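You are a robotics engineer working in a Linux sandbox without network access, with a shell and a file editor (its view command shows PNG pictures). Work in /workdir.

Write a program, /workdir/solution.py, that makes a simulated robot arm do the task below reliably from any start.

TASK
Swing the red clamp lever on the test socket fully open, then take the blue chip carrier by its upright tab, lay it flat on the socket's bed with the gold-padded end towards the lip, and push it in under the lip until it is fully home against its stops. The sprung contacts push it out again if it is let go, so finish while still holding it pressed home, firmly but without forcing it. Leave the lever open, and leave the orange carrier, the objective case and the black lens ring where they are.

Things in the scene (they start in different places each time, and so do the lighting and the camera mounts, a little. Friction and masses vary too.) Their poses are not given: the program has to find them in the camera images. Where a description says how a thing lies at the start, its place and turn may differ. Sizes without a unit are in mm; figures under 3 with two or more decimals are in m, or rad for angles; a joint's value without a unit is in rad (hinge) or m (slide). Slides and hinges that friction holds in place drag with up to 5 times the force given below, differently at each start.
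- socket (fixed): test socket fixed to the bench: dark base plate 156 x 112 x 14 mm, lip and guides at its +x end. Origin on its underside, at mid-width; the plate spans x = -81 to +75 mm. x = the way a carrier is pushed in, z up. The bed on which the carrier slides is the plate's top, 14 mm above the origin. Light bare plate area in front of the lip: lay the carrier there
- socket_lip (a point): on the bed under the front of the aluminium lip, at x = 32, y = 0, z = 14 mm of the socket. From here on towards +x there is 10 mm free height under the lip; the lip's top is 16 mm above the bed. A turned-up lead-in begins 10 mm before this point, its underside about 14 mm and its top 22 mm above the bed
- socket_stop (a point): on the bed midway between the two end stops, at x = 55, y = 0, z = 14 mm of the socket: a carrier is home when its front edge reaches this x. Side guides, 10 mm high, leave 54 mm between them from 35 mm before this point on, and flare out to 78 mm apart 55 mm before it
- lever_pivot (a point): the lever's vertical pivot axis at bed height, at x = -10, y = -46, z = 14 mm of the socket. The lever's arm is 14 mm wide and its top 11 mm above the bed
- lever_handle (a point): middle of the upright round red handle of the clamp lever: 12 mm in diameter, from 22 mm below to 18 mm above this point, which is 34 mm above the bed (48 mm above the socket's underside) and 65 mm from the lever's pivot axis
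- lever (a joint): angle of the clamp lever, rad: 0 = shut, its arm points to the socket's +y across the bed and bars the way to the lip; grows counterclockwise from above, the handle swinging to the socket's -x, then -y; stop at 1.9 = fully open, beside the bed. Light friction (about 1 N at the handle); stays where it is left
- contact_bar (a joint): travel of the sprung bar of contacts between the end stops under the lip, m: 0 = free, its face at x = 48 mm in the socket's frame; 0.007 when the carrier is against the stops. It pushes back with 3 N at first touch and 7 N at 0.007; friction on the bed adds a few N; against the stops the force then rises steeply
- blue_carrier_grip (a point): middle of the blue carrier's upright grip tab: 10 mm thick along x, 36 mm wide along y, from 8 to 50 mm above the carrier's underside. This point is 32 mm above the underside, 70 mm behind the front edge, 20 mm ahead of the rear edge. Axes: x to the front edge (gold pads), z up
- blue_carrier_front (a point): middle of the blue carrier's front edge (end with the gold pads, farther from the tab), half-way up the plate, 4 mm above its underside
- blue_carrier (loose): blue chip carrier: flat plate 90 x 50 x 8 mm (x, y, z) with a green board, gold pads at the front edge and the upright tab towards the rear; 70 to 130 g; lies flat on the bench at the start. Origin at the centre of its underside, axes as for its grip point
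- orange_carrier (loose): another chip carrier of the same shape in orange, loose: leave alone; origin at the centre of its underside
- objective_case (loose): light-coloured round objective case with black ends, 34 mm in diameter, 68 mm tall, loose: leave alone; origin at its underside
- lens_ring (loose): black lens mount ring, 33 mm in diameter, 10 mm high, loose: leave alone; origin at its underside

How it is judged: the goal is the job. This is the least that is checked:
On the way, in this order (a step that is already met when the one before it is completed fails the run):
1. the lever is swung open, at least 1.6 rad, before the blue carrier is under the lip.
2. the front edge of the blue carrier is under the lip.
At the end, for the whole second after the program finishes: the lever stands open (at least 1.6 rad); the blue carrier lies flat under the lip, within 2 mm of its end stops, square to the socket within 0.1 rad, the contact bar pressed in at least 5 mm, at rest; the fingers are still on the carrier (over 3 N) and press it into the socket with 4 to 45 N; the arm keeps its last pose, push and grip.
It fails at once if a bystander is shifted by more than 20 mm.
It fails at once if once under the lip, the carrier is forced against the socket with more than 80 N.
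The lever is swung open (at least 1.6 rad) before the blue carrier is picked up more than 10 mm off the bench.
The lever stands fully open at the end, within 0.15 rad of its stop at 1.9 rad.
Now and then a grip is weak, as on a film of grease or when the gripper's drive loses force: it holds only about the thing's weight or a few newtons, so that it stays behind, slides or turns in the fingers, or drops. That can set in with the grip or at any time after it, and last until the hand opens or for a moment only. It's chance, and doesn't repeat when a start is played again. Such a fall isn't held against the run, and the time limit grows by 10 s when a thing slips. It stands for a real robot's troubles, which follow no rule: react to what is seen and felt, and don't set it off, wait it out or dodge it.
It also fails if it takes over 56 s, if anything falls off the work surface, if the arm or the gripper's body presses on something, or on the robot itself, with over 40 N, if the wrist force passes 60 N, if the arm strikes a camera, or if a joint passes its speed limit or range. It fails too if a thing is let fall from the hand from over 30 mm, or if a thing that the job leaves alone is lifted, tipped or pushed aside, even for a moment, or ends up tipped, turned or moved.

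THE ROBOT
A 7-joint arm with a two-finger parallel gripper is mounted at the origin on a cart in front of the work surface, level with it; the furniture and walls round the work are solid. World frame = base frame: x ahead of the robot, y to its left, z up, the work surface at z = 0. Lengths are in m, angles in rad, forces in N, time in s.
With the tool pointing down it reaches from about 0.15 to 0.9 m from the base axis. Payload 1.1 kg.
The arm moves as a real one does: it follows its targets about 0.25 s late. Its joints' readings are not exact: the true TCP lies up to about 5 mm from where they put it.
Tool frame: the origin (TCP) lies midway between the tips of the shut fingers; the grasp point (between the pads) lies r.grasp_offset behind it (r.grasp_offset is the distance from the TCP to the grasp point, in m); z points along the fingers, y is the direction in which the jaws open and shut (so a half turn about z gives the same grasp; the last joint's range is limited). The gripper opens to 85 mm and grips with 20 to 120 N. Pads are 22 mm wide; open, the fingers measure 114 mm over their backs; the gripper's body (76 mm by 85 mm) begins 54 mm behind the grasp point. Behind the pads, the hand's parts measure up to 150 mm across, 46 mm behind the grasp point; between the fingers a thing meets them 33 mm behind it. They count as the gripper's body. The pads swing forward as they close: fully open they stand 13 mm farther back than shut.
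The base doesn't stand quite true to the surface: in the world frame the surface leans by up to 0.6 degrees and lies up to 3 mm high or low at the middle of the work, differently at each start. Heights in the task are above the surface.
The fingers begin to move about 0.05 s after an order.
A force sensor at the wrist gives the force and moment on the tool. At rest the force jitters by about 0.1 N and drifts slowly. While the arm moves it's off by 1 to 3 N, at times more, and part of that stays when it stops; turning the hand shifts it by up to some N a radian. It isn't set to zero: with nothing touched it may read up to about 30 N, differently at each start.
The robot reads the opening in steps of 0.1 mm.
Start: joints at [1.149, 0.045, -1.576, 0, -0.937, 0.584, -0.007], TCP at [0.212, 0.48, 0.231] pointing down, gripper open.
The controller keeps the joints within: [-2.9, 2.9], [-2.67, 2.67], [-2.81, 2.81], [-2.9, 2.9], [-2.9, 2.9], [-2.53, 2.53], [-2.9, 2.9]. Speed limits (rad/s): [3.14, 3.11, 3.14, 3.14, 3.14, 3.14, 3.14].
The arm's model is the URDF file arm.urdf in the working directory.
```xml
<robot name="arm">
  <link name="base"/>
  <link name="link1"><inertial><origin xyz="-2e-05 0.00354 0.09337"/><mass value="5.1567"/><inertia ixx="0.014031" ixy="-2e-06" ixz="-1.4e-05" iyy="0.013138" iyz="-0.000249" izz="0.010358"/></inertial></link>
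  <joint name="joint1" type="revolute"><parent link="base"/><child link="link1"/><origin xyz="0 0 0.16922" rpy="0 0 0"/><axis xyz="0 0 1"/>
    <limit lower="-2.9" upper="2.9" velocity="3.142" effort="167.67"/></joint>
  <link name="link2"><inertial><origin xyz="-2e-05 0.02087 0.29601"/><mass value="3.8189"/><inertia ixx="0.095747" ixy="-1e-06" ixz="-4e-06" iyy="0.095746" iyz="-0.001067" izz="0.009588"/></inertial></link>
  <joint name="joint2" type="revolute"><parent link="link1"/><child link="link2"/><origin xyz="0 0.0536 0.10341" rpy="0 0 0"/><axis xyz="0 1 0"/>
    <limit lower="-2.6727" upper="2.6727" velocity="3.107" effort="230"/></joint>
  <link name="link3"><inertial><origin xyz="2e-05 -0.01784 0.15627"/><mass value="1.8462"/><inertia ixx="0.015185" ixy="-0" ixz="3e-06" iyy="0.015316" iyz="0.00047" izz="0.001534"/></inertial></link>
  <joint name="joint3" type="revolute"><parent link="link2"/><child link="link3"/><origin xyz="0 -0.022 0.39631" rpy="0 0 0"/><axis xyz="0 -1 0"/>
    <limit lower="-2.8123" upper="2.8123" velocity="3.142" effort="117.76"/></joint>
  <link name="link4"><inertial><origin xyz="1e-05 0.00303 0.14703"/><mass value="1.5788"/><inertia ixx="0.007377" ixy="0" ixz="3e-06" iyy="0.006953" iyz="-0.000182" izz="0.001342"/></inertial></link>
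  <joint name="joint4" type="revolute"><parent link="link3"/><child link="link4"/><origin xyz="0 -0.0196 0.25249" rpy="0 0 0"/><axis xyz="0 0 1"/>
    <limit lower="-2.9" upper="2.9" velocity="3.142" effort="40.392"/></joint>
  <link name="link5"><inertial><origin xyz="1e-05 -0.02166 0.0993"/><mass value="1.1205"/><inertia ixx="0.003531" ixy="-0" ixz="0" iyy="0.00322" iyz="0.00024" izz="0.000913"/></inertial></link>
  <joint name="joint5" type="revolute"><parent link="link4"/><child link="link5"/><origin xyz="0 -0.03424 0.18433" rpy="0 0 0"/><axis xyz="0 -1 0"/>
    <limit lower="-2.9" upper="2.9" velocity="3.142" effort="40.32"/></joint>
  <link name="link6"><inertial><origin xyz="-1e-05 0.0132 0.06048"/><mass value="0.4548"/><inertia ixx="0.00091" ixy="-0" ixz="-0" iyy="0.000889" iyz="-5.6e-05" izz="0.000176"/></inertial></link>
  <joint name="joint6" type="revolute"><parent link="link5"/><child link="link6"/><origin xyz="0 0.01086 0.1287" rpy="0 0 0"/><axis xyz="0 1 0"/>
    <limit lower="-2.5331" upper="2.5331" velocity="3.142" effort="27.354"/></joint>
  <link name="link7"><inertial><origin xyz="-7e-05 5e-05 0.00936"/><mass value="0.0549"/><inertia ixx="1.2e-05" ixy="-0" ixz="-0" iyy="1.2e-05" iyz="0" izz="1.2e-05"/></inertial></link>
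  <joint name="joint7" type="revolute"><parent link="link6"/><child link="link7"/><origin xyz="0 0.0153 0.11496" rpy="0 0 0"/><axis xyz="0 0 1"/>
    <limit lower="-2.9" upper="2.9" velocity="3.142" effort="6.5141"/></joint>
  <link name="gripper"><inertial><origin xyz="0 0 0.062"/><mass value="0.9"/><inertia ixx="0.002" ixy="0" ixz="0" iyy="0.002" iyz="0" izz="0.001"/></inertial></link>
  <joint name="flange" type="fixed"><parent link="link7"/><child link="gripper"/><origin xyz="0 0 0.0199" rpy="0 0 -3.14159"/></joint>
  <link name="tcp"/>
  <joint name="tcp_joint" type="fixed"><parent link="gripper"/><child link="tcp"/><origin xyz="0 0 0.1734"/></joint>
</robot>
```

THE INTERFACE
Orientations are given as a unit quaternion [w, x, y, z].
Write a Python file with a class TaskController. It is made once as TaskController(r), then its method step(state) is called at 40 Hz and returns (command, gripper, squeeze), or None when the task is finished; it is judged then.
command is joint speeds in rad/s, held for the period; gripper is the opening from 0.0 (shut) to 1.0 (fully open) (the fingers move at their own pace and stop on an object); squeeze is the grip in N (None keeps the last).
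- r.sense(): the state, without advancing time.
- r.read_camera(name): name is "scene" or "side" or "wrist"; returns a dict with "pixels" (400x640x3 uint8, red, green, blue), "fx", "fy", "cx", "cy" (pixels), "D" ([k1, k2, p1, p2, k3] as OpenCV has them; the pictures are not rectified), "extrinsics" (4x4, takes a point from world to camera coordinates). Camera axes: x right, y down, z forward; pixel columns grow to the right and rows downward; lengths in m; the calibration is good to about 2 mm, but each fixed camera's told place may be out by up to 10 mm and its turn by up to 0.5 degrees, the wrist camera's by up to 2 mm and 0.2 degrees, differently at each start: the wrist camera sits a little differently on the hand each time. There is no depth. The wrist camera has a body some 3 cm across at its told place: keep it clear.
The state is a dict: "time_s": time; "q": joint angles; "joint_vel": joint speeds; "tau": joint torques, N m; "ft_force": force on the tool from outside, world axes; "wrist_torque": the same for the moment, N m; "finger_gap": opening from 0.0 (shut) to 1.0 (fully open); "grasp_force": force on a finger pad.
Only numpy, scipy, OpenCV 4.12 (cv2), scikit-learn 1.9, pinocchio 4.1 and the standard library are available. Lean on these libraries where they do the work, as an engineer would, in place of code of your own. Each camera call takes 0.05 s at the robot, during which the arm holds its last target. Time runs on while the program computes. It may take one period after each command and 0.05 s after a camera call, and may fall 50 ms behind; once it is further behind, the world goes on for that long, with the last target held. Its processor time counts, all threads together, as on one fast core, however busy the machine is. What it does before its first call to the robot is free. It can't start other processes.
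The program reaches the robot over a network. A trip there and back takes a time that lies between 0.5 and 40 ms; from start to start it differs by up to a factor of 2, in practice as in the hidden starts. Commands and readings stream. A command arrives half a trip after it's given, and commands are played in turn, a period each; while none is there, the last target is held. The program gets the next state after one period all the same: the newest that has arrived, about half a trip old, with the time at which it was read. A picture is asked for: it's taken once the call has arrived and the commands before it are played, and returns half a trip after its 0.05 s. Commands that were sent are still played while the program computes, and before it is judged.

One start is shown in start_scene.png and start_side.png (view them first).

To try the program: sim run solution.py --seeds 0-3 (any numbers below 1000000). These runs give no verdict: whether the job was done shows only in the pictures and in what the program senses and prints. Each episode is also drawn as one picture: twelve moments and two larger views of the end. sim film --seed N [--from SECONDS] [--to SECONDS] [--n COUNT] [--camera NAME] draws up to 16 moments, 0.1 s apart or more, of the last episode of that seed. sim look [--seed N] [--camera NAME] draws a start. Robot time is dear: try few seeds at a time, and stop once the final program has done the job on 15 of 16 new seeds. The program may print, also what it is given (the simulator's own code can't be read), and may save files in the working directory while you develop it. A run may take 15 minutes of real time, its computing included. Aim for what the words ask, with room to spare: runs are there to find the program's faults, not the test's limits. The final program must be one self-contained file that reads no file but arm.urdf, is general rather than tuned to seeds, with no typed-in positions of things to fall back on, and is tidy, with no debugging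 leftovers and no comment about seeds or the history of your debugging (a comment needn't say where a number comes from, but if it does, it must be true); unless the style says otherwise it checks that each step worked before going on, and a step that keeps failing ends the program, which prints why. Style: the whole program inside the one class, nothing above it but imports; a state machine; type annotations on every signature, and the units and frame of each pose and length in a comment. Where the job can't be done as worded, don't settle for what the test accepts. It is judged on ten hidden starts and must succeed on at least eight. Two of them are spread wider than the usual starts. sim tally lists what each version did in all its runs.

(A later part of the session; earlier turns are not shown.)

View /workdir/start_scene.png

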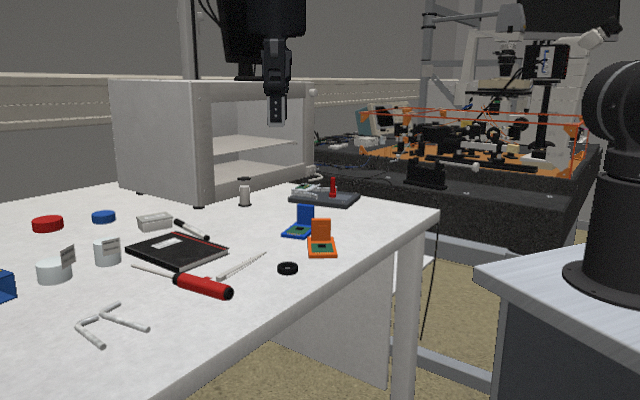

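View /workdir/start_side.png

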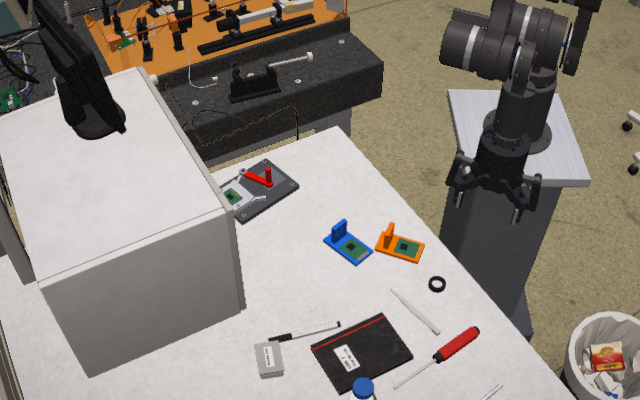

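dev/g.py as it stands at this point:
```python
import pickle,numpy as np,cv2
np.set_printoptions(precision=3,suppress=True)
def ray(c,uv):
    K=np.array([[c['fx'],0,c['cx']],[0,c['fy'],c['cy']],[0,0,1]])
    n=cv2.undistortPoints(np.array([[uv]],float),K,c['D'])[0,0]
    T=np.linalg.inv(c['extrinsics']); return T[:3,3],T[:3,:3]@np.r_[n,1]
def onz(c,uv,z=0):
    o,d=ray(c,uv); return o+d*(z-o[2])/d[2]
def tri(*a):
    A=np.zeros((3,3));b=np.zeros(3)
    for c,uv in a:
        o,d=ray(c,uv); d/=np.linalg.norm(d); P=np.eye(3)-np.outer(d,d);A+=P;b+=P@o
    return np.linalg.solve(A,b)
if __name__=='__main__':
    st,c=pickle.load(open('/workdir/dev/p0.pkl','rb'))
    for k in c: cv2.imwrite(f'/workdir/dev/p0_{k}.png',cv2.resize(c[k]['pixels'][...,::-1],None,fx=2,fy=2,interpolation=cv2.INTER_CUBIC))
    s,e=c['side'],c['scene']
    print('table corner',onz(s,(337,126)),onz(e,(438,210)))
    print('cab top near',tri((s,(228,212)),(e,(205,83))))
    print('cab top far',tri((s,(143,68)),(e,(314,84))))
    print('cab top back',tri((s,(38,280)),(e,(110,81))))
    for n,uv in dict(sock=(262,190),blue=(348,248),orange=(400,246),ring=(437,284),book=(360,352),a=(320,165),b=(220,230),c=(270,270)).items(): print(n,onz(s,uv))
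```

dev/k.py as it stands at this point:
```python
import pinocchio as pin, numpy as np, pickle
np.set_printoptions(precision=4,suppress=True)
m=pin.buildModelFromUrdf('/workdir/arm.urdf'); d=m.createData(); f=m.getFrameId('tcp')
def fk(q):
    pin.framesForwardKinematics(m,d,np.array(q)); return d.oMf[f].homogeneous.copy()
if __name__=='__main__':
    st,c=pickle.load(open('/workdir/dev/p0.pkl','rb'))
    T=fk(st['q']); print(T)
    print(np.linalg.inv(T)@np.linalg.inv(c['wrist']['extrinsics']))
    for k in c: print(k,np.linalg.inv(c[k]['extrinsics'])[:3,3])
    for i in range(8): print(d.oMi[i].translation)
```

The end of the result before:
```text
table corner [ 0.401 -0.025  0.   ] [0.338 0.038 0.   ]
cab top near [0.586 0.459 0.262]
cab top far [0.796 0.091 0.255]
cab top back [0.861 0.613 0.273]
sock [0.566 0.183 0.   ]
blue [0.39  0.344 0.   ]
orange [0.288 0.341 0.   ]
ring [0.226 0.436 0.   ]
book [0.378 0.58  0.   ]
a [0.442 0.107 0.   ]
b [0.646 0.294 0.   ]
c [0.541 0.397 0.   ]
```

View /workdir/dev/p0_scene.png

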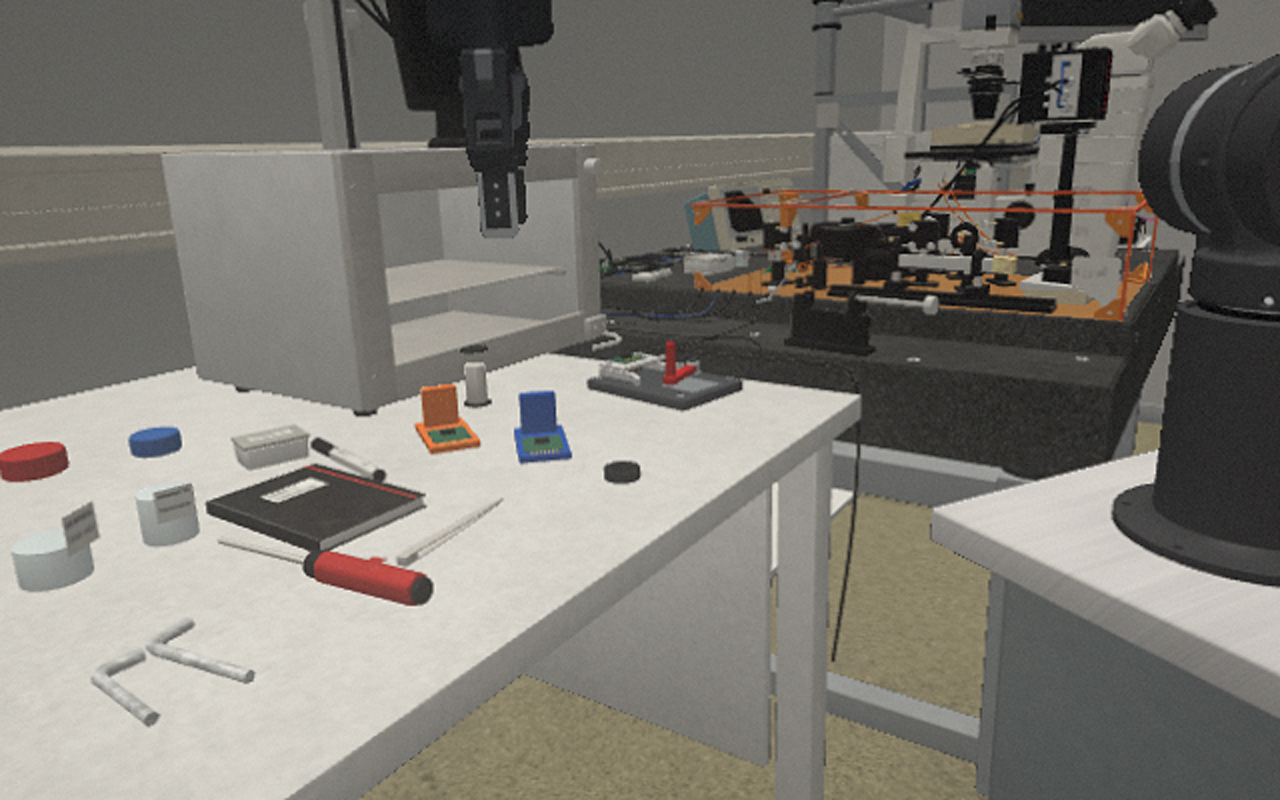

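```bash
cd /workdir; cat > dev/p1.py <<'E'
import numpy as np, pickle, cv2, pinocchio as pin, time, os
class TaskController:
    def __init__(s,r):
        s.r=r; s.m=pin.buildModelFromUrdf('arm.urdf'); s.d=s.m.createData(); s.f=s.m.getFrameId('tcp')
        s.g=s.run(); s.q=None; s.log=[]; s.shots=[]; s.grip=1.0
    def fk(s,q):
        pin.framesForwardKinematics(s.m,s.d,q); return s.d.oMf[s.f].homogeneous.copy()
    def R(s,yaw):
        c,n=np.cos(yaw),np.sin(yaw); return np.array([[c,n,0],[n,-c,0],[0,0,-1.]])
    def ik(s,p,yaw,q):
        q=q.copy()
        for i in range(3):
            T=s.fk(q); e=np.r_[p-T[:3,3],pin.log3(s.R(yaw)@T[:3,:3].T)]
            J=pin.computeFrameJacobian(s.m,s.d,q,s.f,pin.LOCAL_WORLD_ALIGNED)
            q+=J.T@np.linalg.solve(J@J.T+1e-6*np.eye(6),e)
        return q
    def move(s,p,yaw,T):
        p0,y0=s.p.copy(),s.yaw; n=int(T*40); p=np.array(p)
        for i in range(1,n+1):
            a=i/n; a=a**3*(10-15*a+6*a*a)
            s.p=p0+(p-p0)*a; s.yaw=y0+(yaw-y0)*a
            q=s.ik(s.p,s.yaw,s.q); v=(q-s.q)*40; s.q=q
            yield v
        for i in range(28): yield np.zeros(7)
    def shot(s,c='wrist'):
        im=s.r.read_camera(c); im['q']=s.r.sense()['q']; im['name']=c; s.shots.append(im); return im
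    def find(s,im,mask,z):
        n,l,st,ce=cv2.connectedComponentsWithStats(mask.astype(np.uint8))
        T=np.linalg.inv(im['extrinsics']); best=None
        for i in np.argsort(-st[:,4]):
            if i==0: continue
            d=T[:3,:3]@[(ce[i,0]-im['cx'])/im['fx'],(ce[i,1]-im['cy'])/im['fy'],1]; p=T[:3,3]+d*(z-T[2,3])/d[2]
            if np.linalg.norm(p[:2]-[.48,.24])<.24: return p
    def run(s):
        T=s.fk(s.q); s.p=T[:3,3].copy(); s.yaw=np.arctan2(T[1,0],T[0,0])
        s.shot('scene');s.shot('side');s.shot()
        u=np.array([.866,.5,0]); a=np.pi/6
        yield from s.move(u*.49+[0,0,.31],a,1.5)
        im=s.shot(); h=cv2.cvtColor(im['pixels'],cv2.COLOR_RGB2HSV).astype(int)
        red=s.find(im,((h[...,0]<6)|(h[...,0]>170))&(h[...,1]>120)&(h[...,2]>60),.03)
        blue=s.find(im,(abs(h[...,0]-112)<12)&(h[...,1]>110)&(h[...,2]>50),.015)
        print(red,blue)
        red[2]=0;blue[2]=0
        yield from s.move(red-u*.03+[0,0,.12],a,1.2); s.shot()
        yield from s.move(red+[-.015,.02,.095],a-np.pi/2,1.3); s.shot()
        yield from s.move(red+[0.015,-.02,.095],a+np.pi/2,2.2); s.shot()
        yield from s.move(blue-u*.05+[0,0,.11],a,1.5); s.shot()
        s.grip=0.12
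        yield from s.move(blue-u*.05+[0,0,.085],a,.6); s.shot(); s.shot('scene')
        k=len([f for f in os.listdir('/workdir/dev') if f.startswith('p1_')])
        pickle.dump((s.shots,s.log),open(f'/workdir/dev/p1_{time.time_ns()}.pkl','wb'))
    def step(s,st):
        if s.q is None: s.q=st['q'].copy()
        s.log.append((st,s.q.copy()))
        v=next(s.g,None)
        return None if v is None else (v,s.grip,None)
E
sim run dev/p1.py --seeds 5; sim run dev/p1.py --seeds 8; ls dev; python3 -c "
import cv2,numpy as np,pickle,glob
for j,f in enumerate(sorted(glob.glob('dev/p1_*.pkl'))):
  S,L=pickle.load(open(f,'rb'))
  I=[s['pixels'][...,::-1] for s in S[3:9]]
  cv2.imwrite(f'dev/m{j}.png',np.vstack([np.hstack(I[i:i+2]) for i in (0,2,4)]))"
```

View /workdir/dev/m0.png

View /workdir/dev/m1.png

```text
seed 5: ran (14.39 s)
  peaks (forces smoothed over 0.04 s; joint_speed as a share of its limit): {'wrist_N': 0.8, 'joint_speed': 0.82}
  printed:
    [0.45576597 0.19823909 0.03      ] [0.59863115 0.34095559 0.015     ]
seed 5 drawn, picture: /workdir/pics/film_2_5.png
1 run
seed 8: ran (14.34 s)
  peaks (forces smoothed over 0.04 s; joint_speed as a share of its limit): {'wrist_N': 0.87, 'joint_speed': 0.82}
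  printed:
    [0.45085861 0.12628458 0.03      ] [0.43828944 0.3201641  0.015     ]
seed 8 drawn, picture: /workdir/pics/film_3_8.png
1 run
g.py
k.py
m.png
p0.pkl
p0.py
p0_scene.png
p0_side.png
p0_wrist.png
p1.py
p1_1799214950166357116.pkl
p1_1799214968579693208.pkl
```

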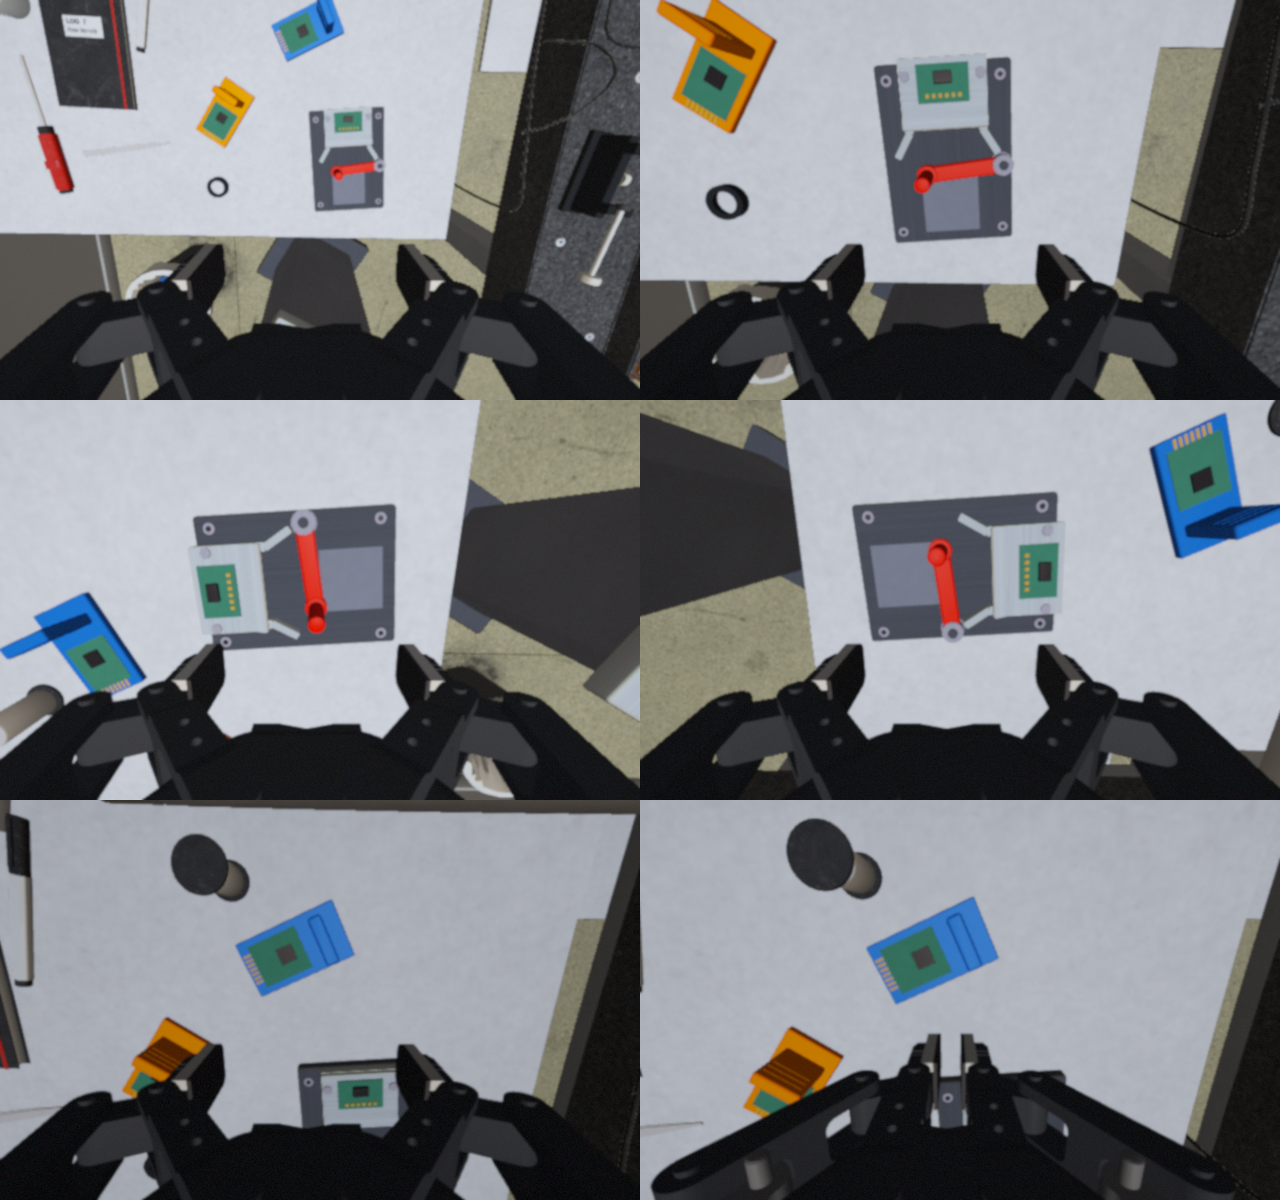

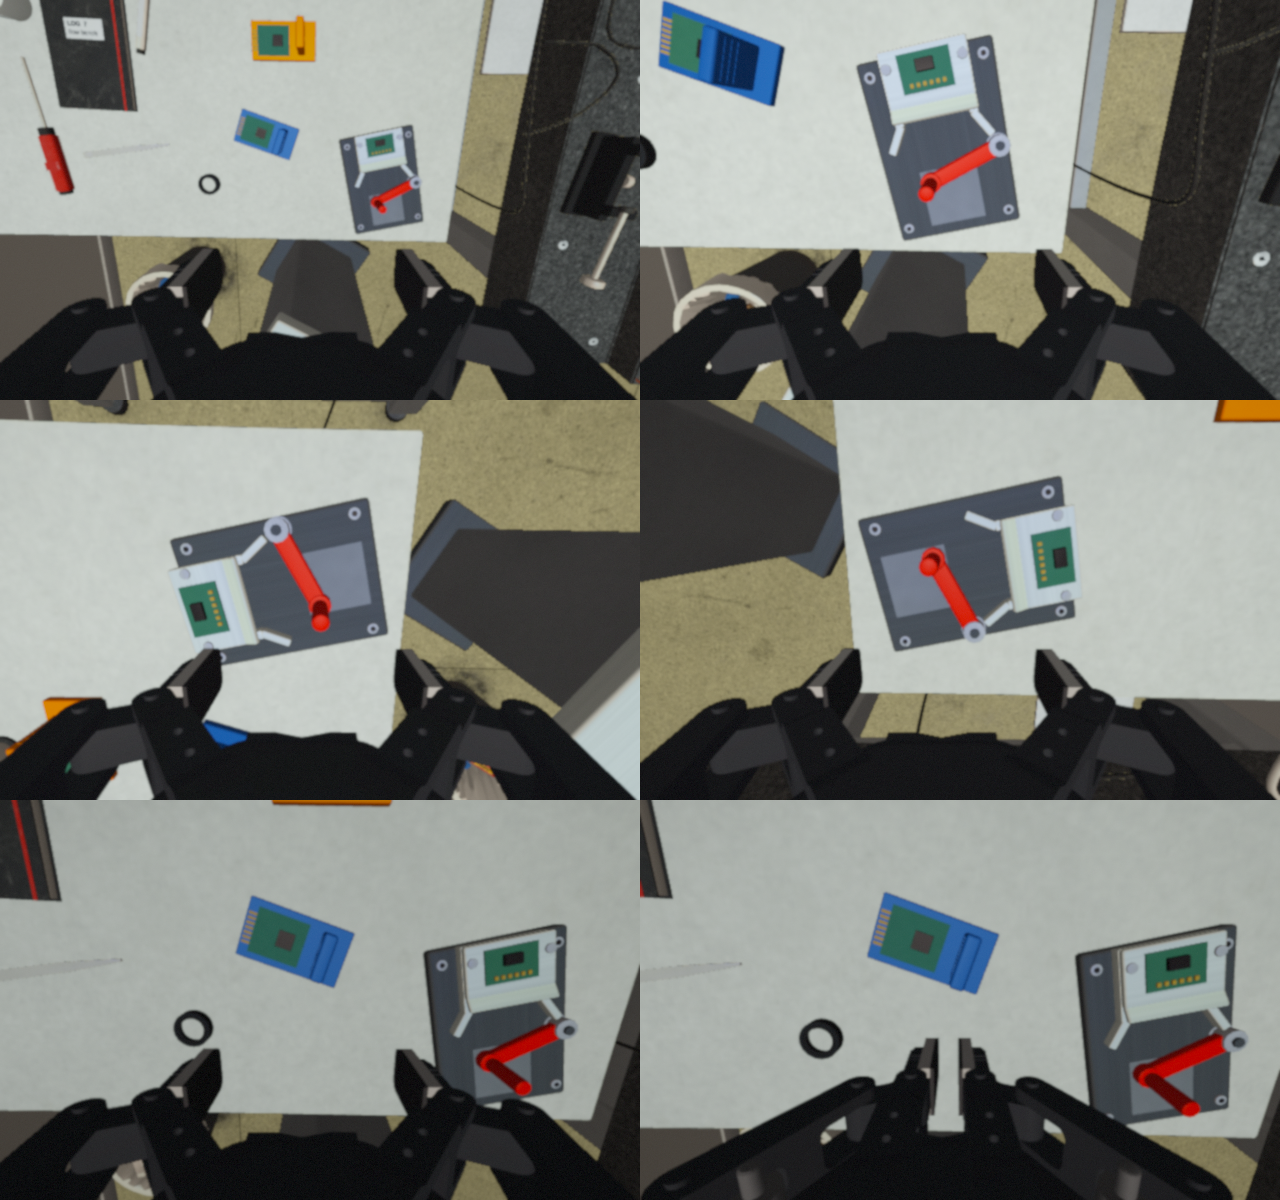

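```bash
cd /workdir; cat > dev/a1.py <<'E'
import sys; sys.path.insert(0,'dev')
from g import *; from k import fk
import glob
np.set_printoptions(precision=4,suppress=True,linewidth=150)
for j,f in enumerate(sorted(glob.glob('dev/p1_*.pkl'))):
  S,L=pickle.load(open(f,'rb'))
  for i in range(0,200,6):
    st,q=L[i]; print(round(st['time_s'],3),(fk(st['q'])[:3,3]-fk(q)[:3,3])*1000,np.linalg.norm(fk(L[i+1][1])[:3,3]-fk(q)[:3,3])*40,st['ft_force'],st['wrist_torque'])
  print([ (round(st['time_s'],2),round(st['finger_gap'],3)) for st,q in L[-55::3]])
  for s in S[2:9]: print((np.linalg.inv(fk(s['q']))@np.linalg.inv(s['extrinsics']))[:3,3], s['fx'],s['D'])
  u=np.array([.866,.5,0])
  print(onz(S[7],(300,5),.015)@u)
  cv2.imwrite(f'dev/f{j}.png',np.vstack([cv2.resize(s['pixels'][...,::-1],None,fx=2,fy=2,interpolation=cv2.INTER_CUBIC) for s in (S[1],S[9])]))
  cv2.imwrite(f'dev/z{j}.png',np.vstack([cv2.resize(s['pixels'][y:y+200,170:470,::-1],None,fx=4,fy=4,interpolation=cv2.INTER_CUBIC) for s,y in ((S[6],70),(S[8],60))]))
E
python3 dev/a1.py
```

View /workdir/dev/f0.png

View /workdir/dev/z1.png

```text
0.0 [0. 0. 0.] 0.0005905042809150391 [  2.0722 -10.3945  -2.013 ] [-0.6199 -0.205   0.4368]
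0.317 [-1.8534  1.9963 -0.7085] 0.06108716828860526 [  2.0992 -10.4349  -2.0157] [-0.6273 -0.2109  0.4375]
0.467 [-11.7652  13.3608  -4.4097] 0.17789922945077907 [  1.5317 -10.0781  -2.2553] [-0.5955 -0.1958  0.4358]
0.617 [-27.3571  31.9955  -9.7066] 0.2973998966707287 [  1.3708 -10.0293  -2.3077] [-0.5944 -0.1759  0.4463]
0.767 [-43.7336  50.7758 -15.9361] 0.38165802502604323 [ 1.6646 -9.872  -2.8007] [-0.6072 -0.1786  0.4392]
0.917 [-55.5104  65.6216 -20.4029] 0.40843811576925937 [ 1.3711 -9.225  -2.402 ] [-0.6093 -0.178   0.4329]
1.067 [-59.5373  71.1979 -22.1643] 0.37120031632841033 [ 0.1873 -9.6041 -1.1168] [-0.6227 -0.2072  0.4264]
1.217 [-56.1315  64.508  -23.3903] 0.2791004203049825 [ 0.4972 -9.8345 -1.3792] [-0.6581 -0.209   0.4021]
1.367 [-43.367   50.2814 -18.7117] 0.15698986747503485 [  3.0329 -10.9079  -2.5028] [-0.6716 -0.2349  0.3904]
1.517 [-26.4902  30.4443 -10.2001] 0.04541574379013354 [  2.7546 -11.6705  -1.7783] [-0.7141 -0.258   0.3578]
1.667 [-11.1987  12.3492  -3.2034] 0.0 [  3.1485 -10.3799  -2.291 ] [-0.7089 -0.2409  0.3591]
1.817 [-3.702   3.7752 -0.44  ] 0.0 [  2.4735 -10.8609  -1.9818] [-0.6961 -0.2274  0.3566]
1.967 [-1.2817  1.5215  0.1586] 0.0 [  2.2477 -10.6027  -1.8123] [-0.6815 -0.2107  0.3509]
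2.117 [-0.4775  0.8649  0.3937] 0.0 [  2.1778 -10.4944  -2.0981] [-0.676  -0.2117  0.3589]
2.267 [-0.1012  0.5218  0.5335] 0.0 [  2.0721 -10.3894  -2.0875] [-0.6665 -0.2145  0.3582]
2.475 [0.1317 0.317  0.7693] 0.012305983685712096 [  2.1963 -10.4554  -2.0352] [-0.6786 -0.1952  0.3494]
2.625 [0.0056 2.3513 7.3751] 0.10612708492521755 [  2.2301 -10.3667  -1.9122] [-0.6606 -0.2052  0.353 ]
2.775 [-0.3443  8.4642 28.1978] 0.222041013953197 [  2.5679 -10.5164  -1.1024] [-0.66   -0.2258  0.3498]
2.925 [-0.8288 15.9014 49.0059] 0.29905530141500986 [  3.2939 -10.6355  -1.4294] [-0.6604 -0.2085  0.3406]
3.075 [-1.2849 21.1051 64.0703] 0.3054538632462007 [  2.2175 -10.0361  -1.9822] [-0.663  -0.2153  0.3573]
3.225 [-0.914  21.9983 68.2229] 0.2387970006728959 [  2.5258 -10.7607  -0.5307] [-0.6773 -0.2103  0.3514]
3.375 [-0.6729 17.7448 55.5845] 0.1259214002110699 [ 2.3875 -9.9507 -1.6561] [-0.6817 -0.2216  0.3551]
3.525 [-0.8452 10.0741 32.8251] 0.02294013366670309 [  2.3444 -10.4781  -3.0152] [-0.6848 -0.2112  0.344 ]
3.675 [-0.3288  3.755  12.9258] 0.0 [ 2.2819 -9.9319 -3.0303] [-0.6766 -0.2132  0.3532]
3.825 [0.3417 1.412  4.7522] 0.0 [  2.2699 -10.7143  -2.5671] [-0.6842 -0.2056  0.3498]
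3.975 [0.7427 0.8447 2.3633] 0.0 [  2.3912 -10.4764  -2.0003] [-0.6768 -0.2071  0.3573]
4.125 [0.7121 0.5633 1.4301] 0.0 [  2.1959 -10.3911  -1.9379] [-0.6765 -0.2096  0.3535]
4.275 [0.6022 0.403  0.98  ] 0.0 [  2.1902 -10.3818  -2.0364] [-0.6705 -0.2121  0.3593]
4.483 [0.4511 0.1412 0.8175] 0.00641794970977385 [  2.2426 -10.4245  -1.9381] [-0.6744 -0.206   0.3572]
4.633 [-0.0062 -1.5439  1.9283] 0.026604266042439626 [  2.5339 -10.398   -2.0721] [-0.6794 -0.2214  0.3691]
4.783 [-1.0491 -5.6706  3.9686] 0.048061631818926566 [  1.4887 -10.7529  -1.9426] [-0.6876 -0.2161  0.3408]
4.933 [ -2.8204 -10.5974   5.6402] 0.061711122440397684 [  1.8175 -10.0425  -2.1628] [-0.6969 -0.205   0.2975]
5.083 [ -5.3225 -13.9758   5.8471] 0.0628316971154225 [ 2.2255 -9.0959 -2.2109] [-0.7243 -0.1918  0.2229]
5.233 [ -5.6138 -14.4849   5.8858] 0.05106019886005504 [  2.6055 -10.5298  -1.8446] [-0.7353 -0.1868  0.1053]
[(11.56, 1.0), (11.7, 1.0), (11.78, 0.948), (11.85, 0.83), (11.93, 0.706), (12.0, 0.574), (12.07, 0.439), (12.15, 0.299), (12.22, 0.159), (12.3, 0.12), (12.38, 0.12), (12.45, 0.12), (12.53, 0.12), (12.6, 0.12), (12.68, 0.12), (12.75, 0.12), (12.82, 0.12), (12.9, 0.12), (12.97, 0.12)]
[ 0.0655  0.0029 -0.1427] 285.9493297543402 [0.0137 0.     0.     0.     0.    ]
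[ 0.0655  0.0028 -0.1427] 285.9493297543402 [0.0137 0.     0.     0.     0.    ]
[ 0.0655  0.0029 -0.1428] 285.9493297543402 [0.0137 0.     0.     0.     0.    ]
[ 0.0656  0.0029 -0.1427] 285.9493297543402 [0.0137 0.     0.     0.     0.    ]
[ 0.0655  0.0029 -0.1427] 285.9493297543402 [0.0137 0.     0.     0.     0.    ]
[ 0.0655  0.0029 -0.1427] 285.9493297543402 [0.0137 0.     0.     0.     0.    ]
[ 0.0655  0.0029 -0.1428] 285.9493297543402 [0.0137 0.     0.     0.     0.    ]
0.7889794122344554
0.0 [0. 0. 0.] 0.0005905148230302655 [-0.1507  0.5026  7.3965] [-0.0689  0.116  -0.0151]
0.308 [-1.7617  2.1795 -0.472 ] 0.06108825886142809 [-0.1706  0.5473  7.3484] [-0.0762  0.1081 -0.0169]
0.458 [-11.469   13.5388  -3.1706] 0.17790240543800218 [-0.694   1.2105  7.3083] [-0.0474  0.1306 -0.0178]
0.608 [-26.1395  32.573   -7.027 ] 0.2974052060713198 [-0.6532  1.4259  7.1731] [-0.0297  0.1392 -0.0168]
0.758 [-42.0936  50.2786 -14.0399] 0.3816648386644034 [-0.5951  1.0366  6.5087] [-0.05    0.1459 -0.0081]
0.908 [-53.3465  64.4057 -18.5662] 0.4084454075053987 [0.2002 1.8285 6.268 ] [-0.0183  0.1423 -0.0136]
1.058 [-57.0071  69.5216 -20.2471] 0.3712069432680989 [0.7761 0.8713 7.8654] [-0.0249  0.1202 -0.0203]
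1.208 [-53.5628  62.7295 -21.4572] 0.2791054030099261 [0.8494 1.177  7.3768] [-0.0441  0.143  -0.0126]
1.358 [-41.0563  48.7363 -16.7845] 0.15699267017303217 [2.1306 0.5682 7.5576] [-0.0343  0.1018 -0.0061]
1.508 [-24.6794  29.3849  -8.3676] 0.045416554585217844 [-0.0085 -0.2486  8.023 ] [-0.032   0.0991 -0.0092]
1.658 [-9.9977 11.9155 -1.713 ] 0.0 [-0.2272  0.1369  7.5504] [-0.031   0.1046 -0.0222]
1.808 [-3.1613  3.733   0.3269] 0.0 [-0.0777  0.7094  7.7414] [-0.0078  0.1205 -0.0144]
1.958 [-1.0788  1.5468  0.4347] 0.0 [-0.1533  0.8988  7.3459] [ 0.0037  0.12   -0.0044]
2.108 [-0.3957  0.8871  0.5243] 0.0 [-0.3088  0.9518  7.2083] [0.0057 0.124  0.0031]
2.258 [-0.039   0.5447  0.6058] 0.0 [-0.1152  0.8698  7.3569] [ 0.0047  0.133  -0.0087]
2.467 [0.1585 0.373  0.7745] 0.014305631766290692 [-0.2285  0.7967  7.3418] [ 0.0094  0.1248 -0.017 ]
2.617 [0.2503 4.8284 7.3833] 0.12337209573356474 [-0.2607  0.8754  7.2344] [ 0.0161  0.1372 -0.0039]
2.767 [ 0.7984 17.9598 26.9495] 0.25812133867160625 [-0.5721  1.0441  8.2843] [ 0.0323  0.1254 -0.0135]
2.917 [ 0.1684 33.0083 46.5695] 0.34764998305384537 [-0.4222  1.4068  7.3863] [ 0.0415  0.1348 -0.0171]
3.067 [ 0.5205 43.8999 62.2228] 0.35508827256623965 [-1.7485 -0.8358  7.8784] [ 0.0329  0.1293 -0.0139]
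3.217 [ 0.9198 45.2882 64.246 ] 0.27760007210832593 [-0.1189  0.8236  7.6528] [ 0.0147  0.1248 -0.011 ]
3.367 [ 0.6894 36.2298 52.0171] 0.14638286779180973 [0.037  0.8421 6.1433] [ 0.0059  0.136  -0.0176]
3.517 [ 0.3459 20.8263 32.1431] 0.026667766940568386 [-0.6757  0.3541  6.2171] [-0.0186  0.1167 -0.0187]
3.667 [ 0.1145  7.6033 12.9811] 0.0 [0.1791 0.4144 7.3409] [-0.0152  0.1241 -0.007 ]
3.817 [0.545  2.5802 4.8483] 0.0 [0.0006 0.5955 7.0329] [-0.0003  0.1259 -0.0211]
3.967 [0.8469 1.2444 2.3787] 0.0 [-0.2282  0.9896  7.249 ] [ 0.0054  0.128  -0.0188]
4.117 [0.7571 0.7056 1.3923] 0.0 [-0.2854  0.6822  7.333 ] [ 0.011   0.1294 -0.0174]
4.267 [0.6363 0.416  0.9392] 0.0 [-0.2957  0.805   7.2841] [0.0071 0.1341 0.0003]
4.467 [0.5236 0.1058 0.817 ] 0.006417949709771536 [-0.3226  0.8078  7.4811] [ 0.0029  0.1296 -0.0161]
4.617 [ 0.0295 -1.5756  1.8981] 0.026604266042431324 [-0.1417  0.9183  7.6967] [ 0.0066  0.1209 -0.0064]
4.767 [-0.885  -5.7191  4.0351] 0.048061631818927475 [-0.1968  0.8313  7.2761] [ 0.0137  0.1296 -0.0032]
4.917 [ -2.3535 -10.0648   6.0714] 0.06171112244039021 [-0.382   1.4214  7.6931] [ 0.0304  0.1238 -0.0098]
5.067 [ -4.1611 -12.8378   6.7918] 0.06283169711541842 [-1.1115  0.9302  6.9683] [ 0.0535  0.116  -0.0119]
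5.217 [ -5.8116 -13.6421   5.7138] 0.05106019886004996 [0.0462 0.8991 7.3279] [0.0817 0.0981 0.0001]
[(11.53, 1.0), (11.66, 1.0), (11.73, 0.934), (11.81, 0.816), (11.88, 0.691), (11.96, 0.559), (12.03, 0.423), (12.11, 0.284), (12.18, 0.144), (12.26, 0.12), (12.33, 0.12), (12.41, 0.12), (12.48, 0.12), (12.56, 0.12), (12.63, 0.12), (12.71, 0.12), (12.78, 0.12), (12.86, 0.12), (12.93, 0.12)]
[ 0.0655  0.0029 -0.1427] 285.9493297543402 [0.0137 0.     0.     0.     0.    ]
[ 0.0655  0.0028 -0.1427] 285.9493297543402 [0.0137 0.     0.     0.     0.    ]
[ 0.0656  0.0029 -0.1428] 285.9493297543402 [0.0137 0.     0.     0.     0.    ]
[ 0.0656  0.0029 -0.1427] 285.9493297543402 [0.0137 0.     0.     0.     0.    ]
[ 0.0655  0.0029 -0.1427] 285.9493297543402 [0.0137 0.     0.     0.     0.    ]
[ 0.0655  0.003  -0.1427] 285.9493297543402 [0.0137 0.     0.     0.     0.    ]
[ 0.0655  0.0029 -0.1428] 285.9493297543402 [0.0137 0.     0.     0.     0.    ]
0.6398908244123228
```

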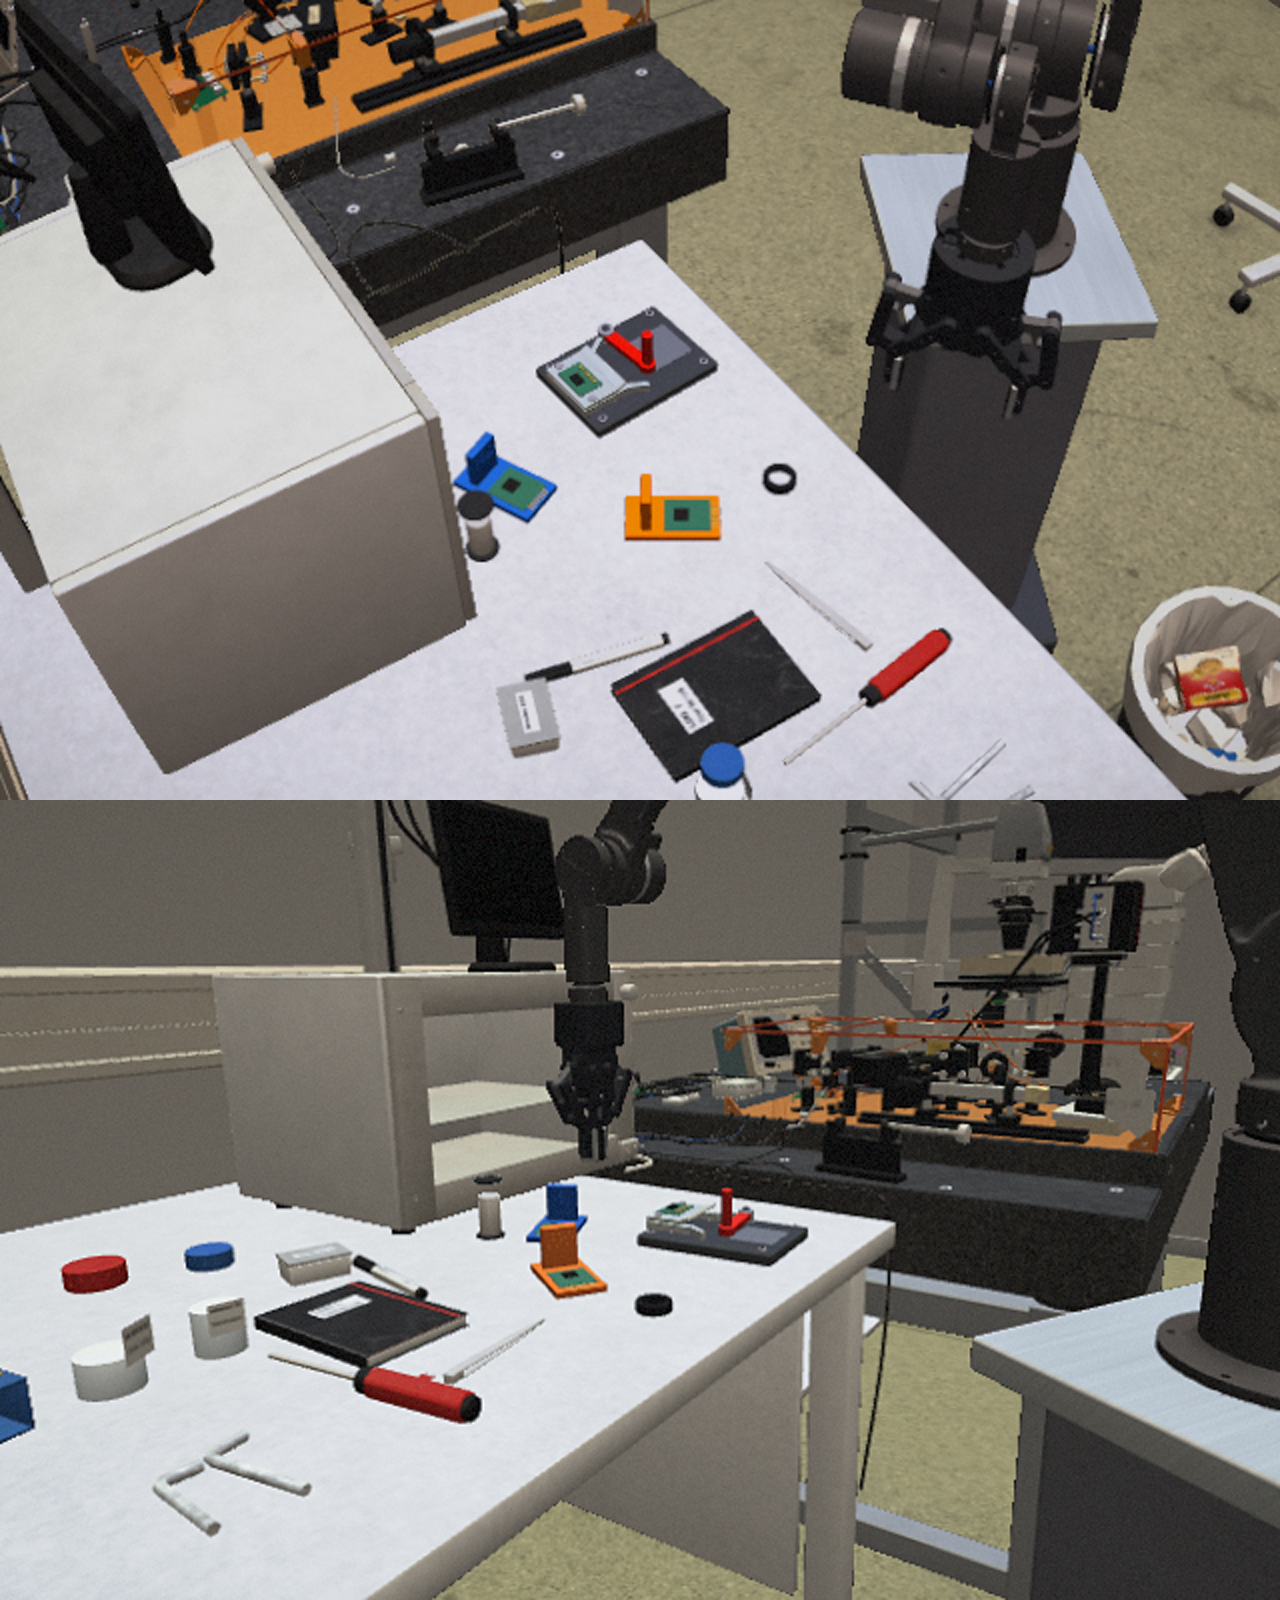

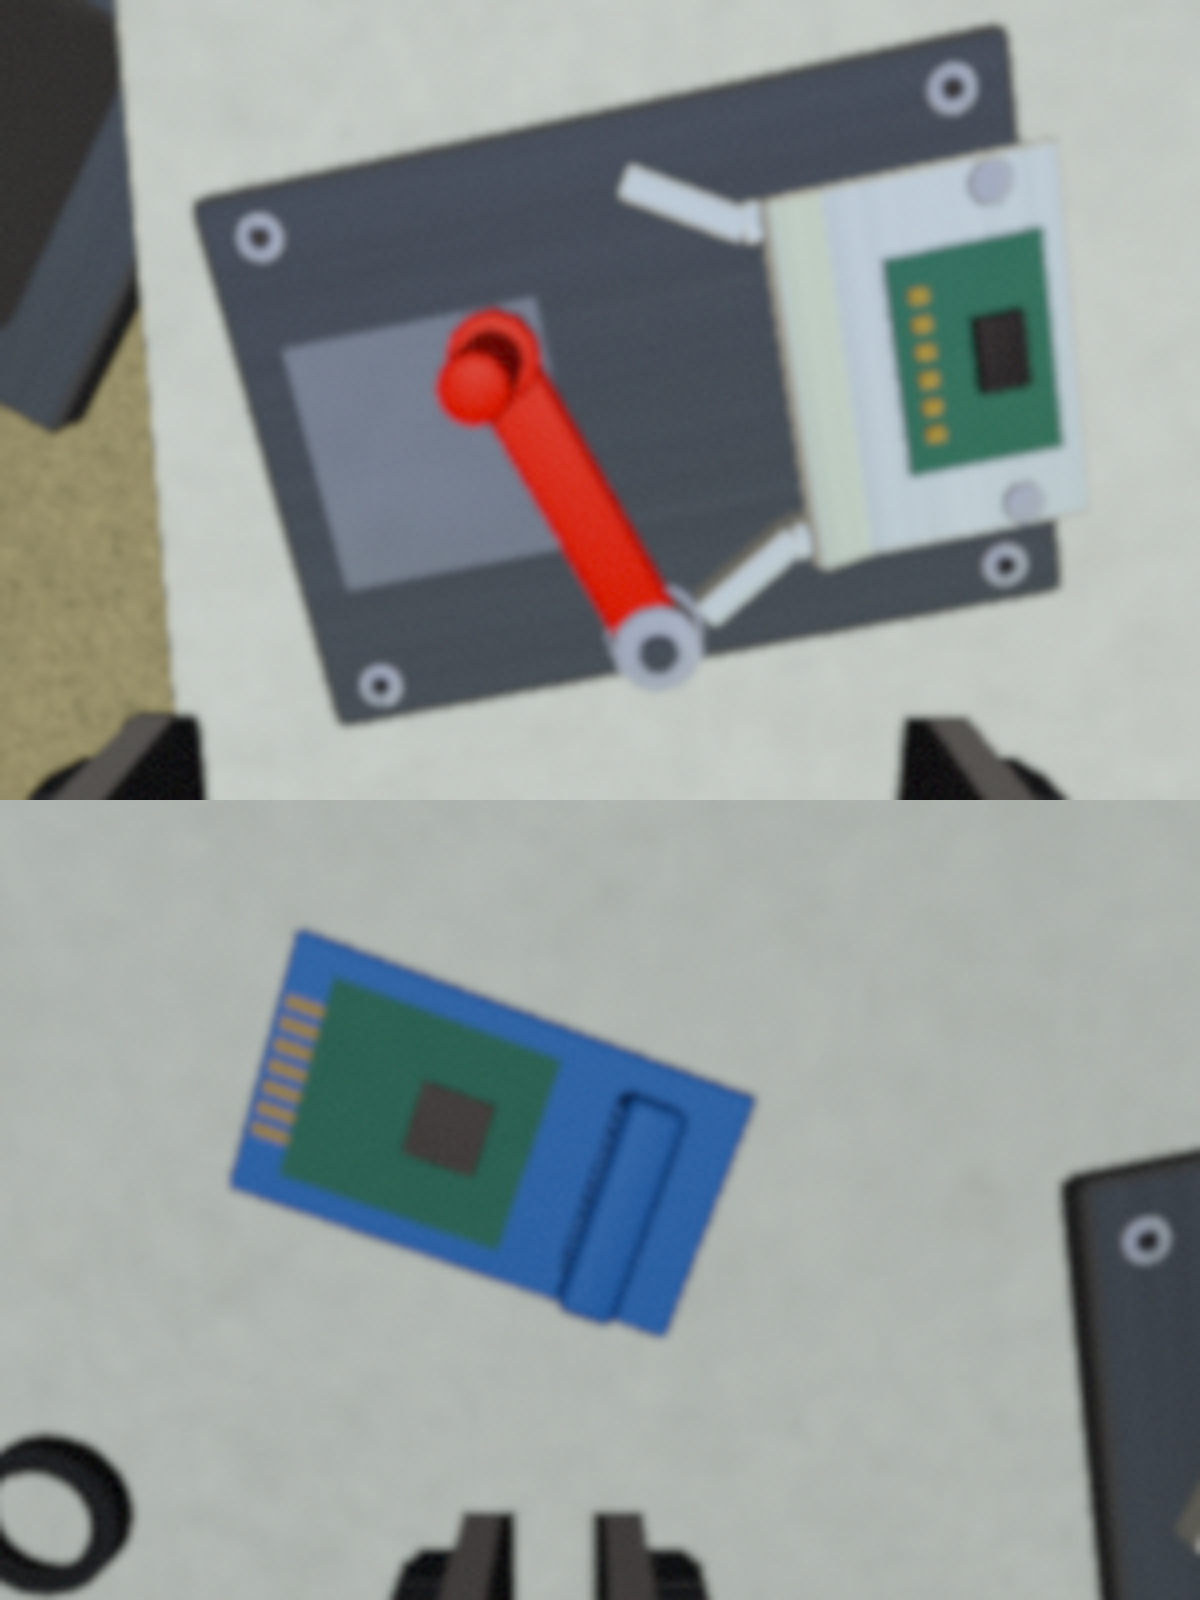

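```bash
cd /workdir; cat > dev/a2.py <<'E'
import sys; sys.path.insert(0,'dev')
from g import *
import glob
from scipy.optimize import least_squares
F=sorted(glob.glob('dev/p1_*.pkl'))
S,L=pickle.load(open(F[0],'rb'))
u=np.array([.866,.5,0])
p=tri((S[1],(436/2,417/2)),(S[9],(420/2,177/2))); print('cab',p,p@u)
S,L=pickle.load(open(F[1],'rb'))
def K(c): return np.array([[c['fx'],0,c['cx']],[0,c['fy'],c['cy']],[0,0,1]])
def proj(c,P):
    E=c['extrinsics']; return cv2.projectPoints(P@E[:3,:3].T+E[:3,3],np.zeros(3),np.zeros(3),K(c),c['D'])[0][:,0]
def W(x,P):
    c,s=np.cos(x[3]),np.sin(x[3]); return P@np.array([[c,s,0],[-s,c,0],[0,0,1]])+x[:3]
def loc(c,x,uv,z):
    p=onz(c,uv,x[2]+z)-x[:3]; cc,s=np.cos(x[3]),np.sin(x[3]); return (np.array([cc*p[0]+s*p[1],-s*p[0]+cc*p[1]])*1000).round(1)
Z=lambda a,y0:(np.array(a,float)+.5)/4-.5+[170,y0]
c=S[6]; P=np.array([[-81,56,14],[75,56,14],[75,-56,14],[-81,-56,14]])/1e3
uv=Z([[192,201],[1005,22],[1061,588],[340,727]],70)
x=least_squares(lambda x:(proj(c,W(x,P))-uv).ravel(),[.45,.15,0,.7]); print(x.x,x.fun); x=x.x
for n,z,a in [('patch',.014,[[282,348],[536,296],[350,592]]),('board',.031,[[884,260],[1042,227],[1062,443],[911,475]]),('lip',.03,[[825,190],[1055,141],[1087,508],[873,553]]),('lead',.036,[[765,200],[820,570]]),('screw',.015,[[260,237],[952,87],[1005,565],[381,685]]),('piv',.028,[[658,653]]),('piv',.034,[[658,653]]),('h',.066,[[474,388]])]:
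    print(n,[loc(c,x,q,z) for q in Z(a,70)])
c=S[8]; P=np.array([[45,25,8],[45,-25,8],[-45,-25,8],[-45,25,8]])/1e3
uv=Z([[229,387],[298,128],[757,298],[665,538]],60)
x=least_squares(lambda x:(proj(c,W(x,P))-uv).ravel(),[.45,.3,0,1.7]); print(x.x,x.fun); x=x.x
print([loc(c,x,q,.0085) for q in Z([[334,176],[559,262],[497,450],[281,373],[425,280],[495,305],[473,377],[402,350]],60)])
E
python3 dev/a2.py; for s in $(seq 10 33); do sim look --seed $s --camera side; done >/dev/null; python3 -c "
import cv2,numpy as np
I=[cv2.imread(f'pics/look_{i}.png')[100:340,160:480] for i in range(13,37)]
cv2.imwrite('dev/m.png',np.vstack([np.hstack(I[i:i+4]) for i in range(0,24,4)]))"
```

View /workdir/dev/m.png

```text
cab [0.608 0.499 0.28 ] 0.7756750772778593
[ 0.467  0.143 -0.005  0.727] [-0.138 -0.133 -0.09  -0.012 -0.019  0.194  0.283 -0.036]
patch [array([-71.6,  25.4]), array([-20.1,  25.2]), array([-71.3, -26.6])]
board [array([43.5, 19.6]), array([71.8, 19.5]), array([ 71.7, -20.4]), array([ 43.2, -20.8])]
lip [array([35.1, 33.7]), array([75.8, 33.6]), array([ 75.5, -34.3]), array([ 34.3, -34.9])]
lead [array([23.4, 34.2]), array([ 22.8, -34.2])]
screw [array([-69.7,  46.8]), array([63.9, 46.8]), array([ 63.8, -48.1]), array([-69.9, -47.9])]
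piv [array([-10.3, -47.6])]
piv [array([-10.3, -45.3])]
h [array([-29.9,  16.1])]
[ 0.432  0.334 -0.003  1.755] [-0.023  0.23   0.243 -0.116 -0.049 -0.296 -0.193  0.202]
[array([ 36.5, -19.1]), array([ -7.5, -18.5]), array([-7.7, 19.1]), array([36.2, 18.8]), array([15.2, -7. ]), array([ 1.3, -7.1]), array([1.1, 7.2]), array([15.5,  6.8])]
```

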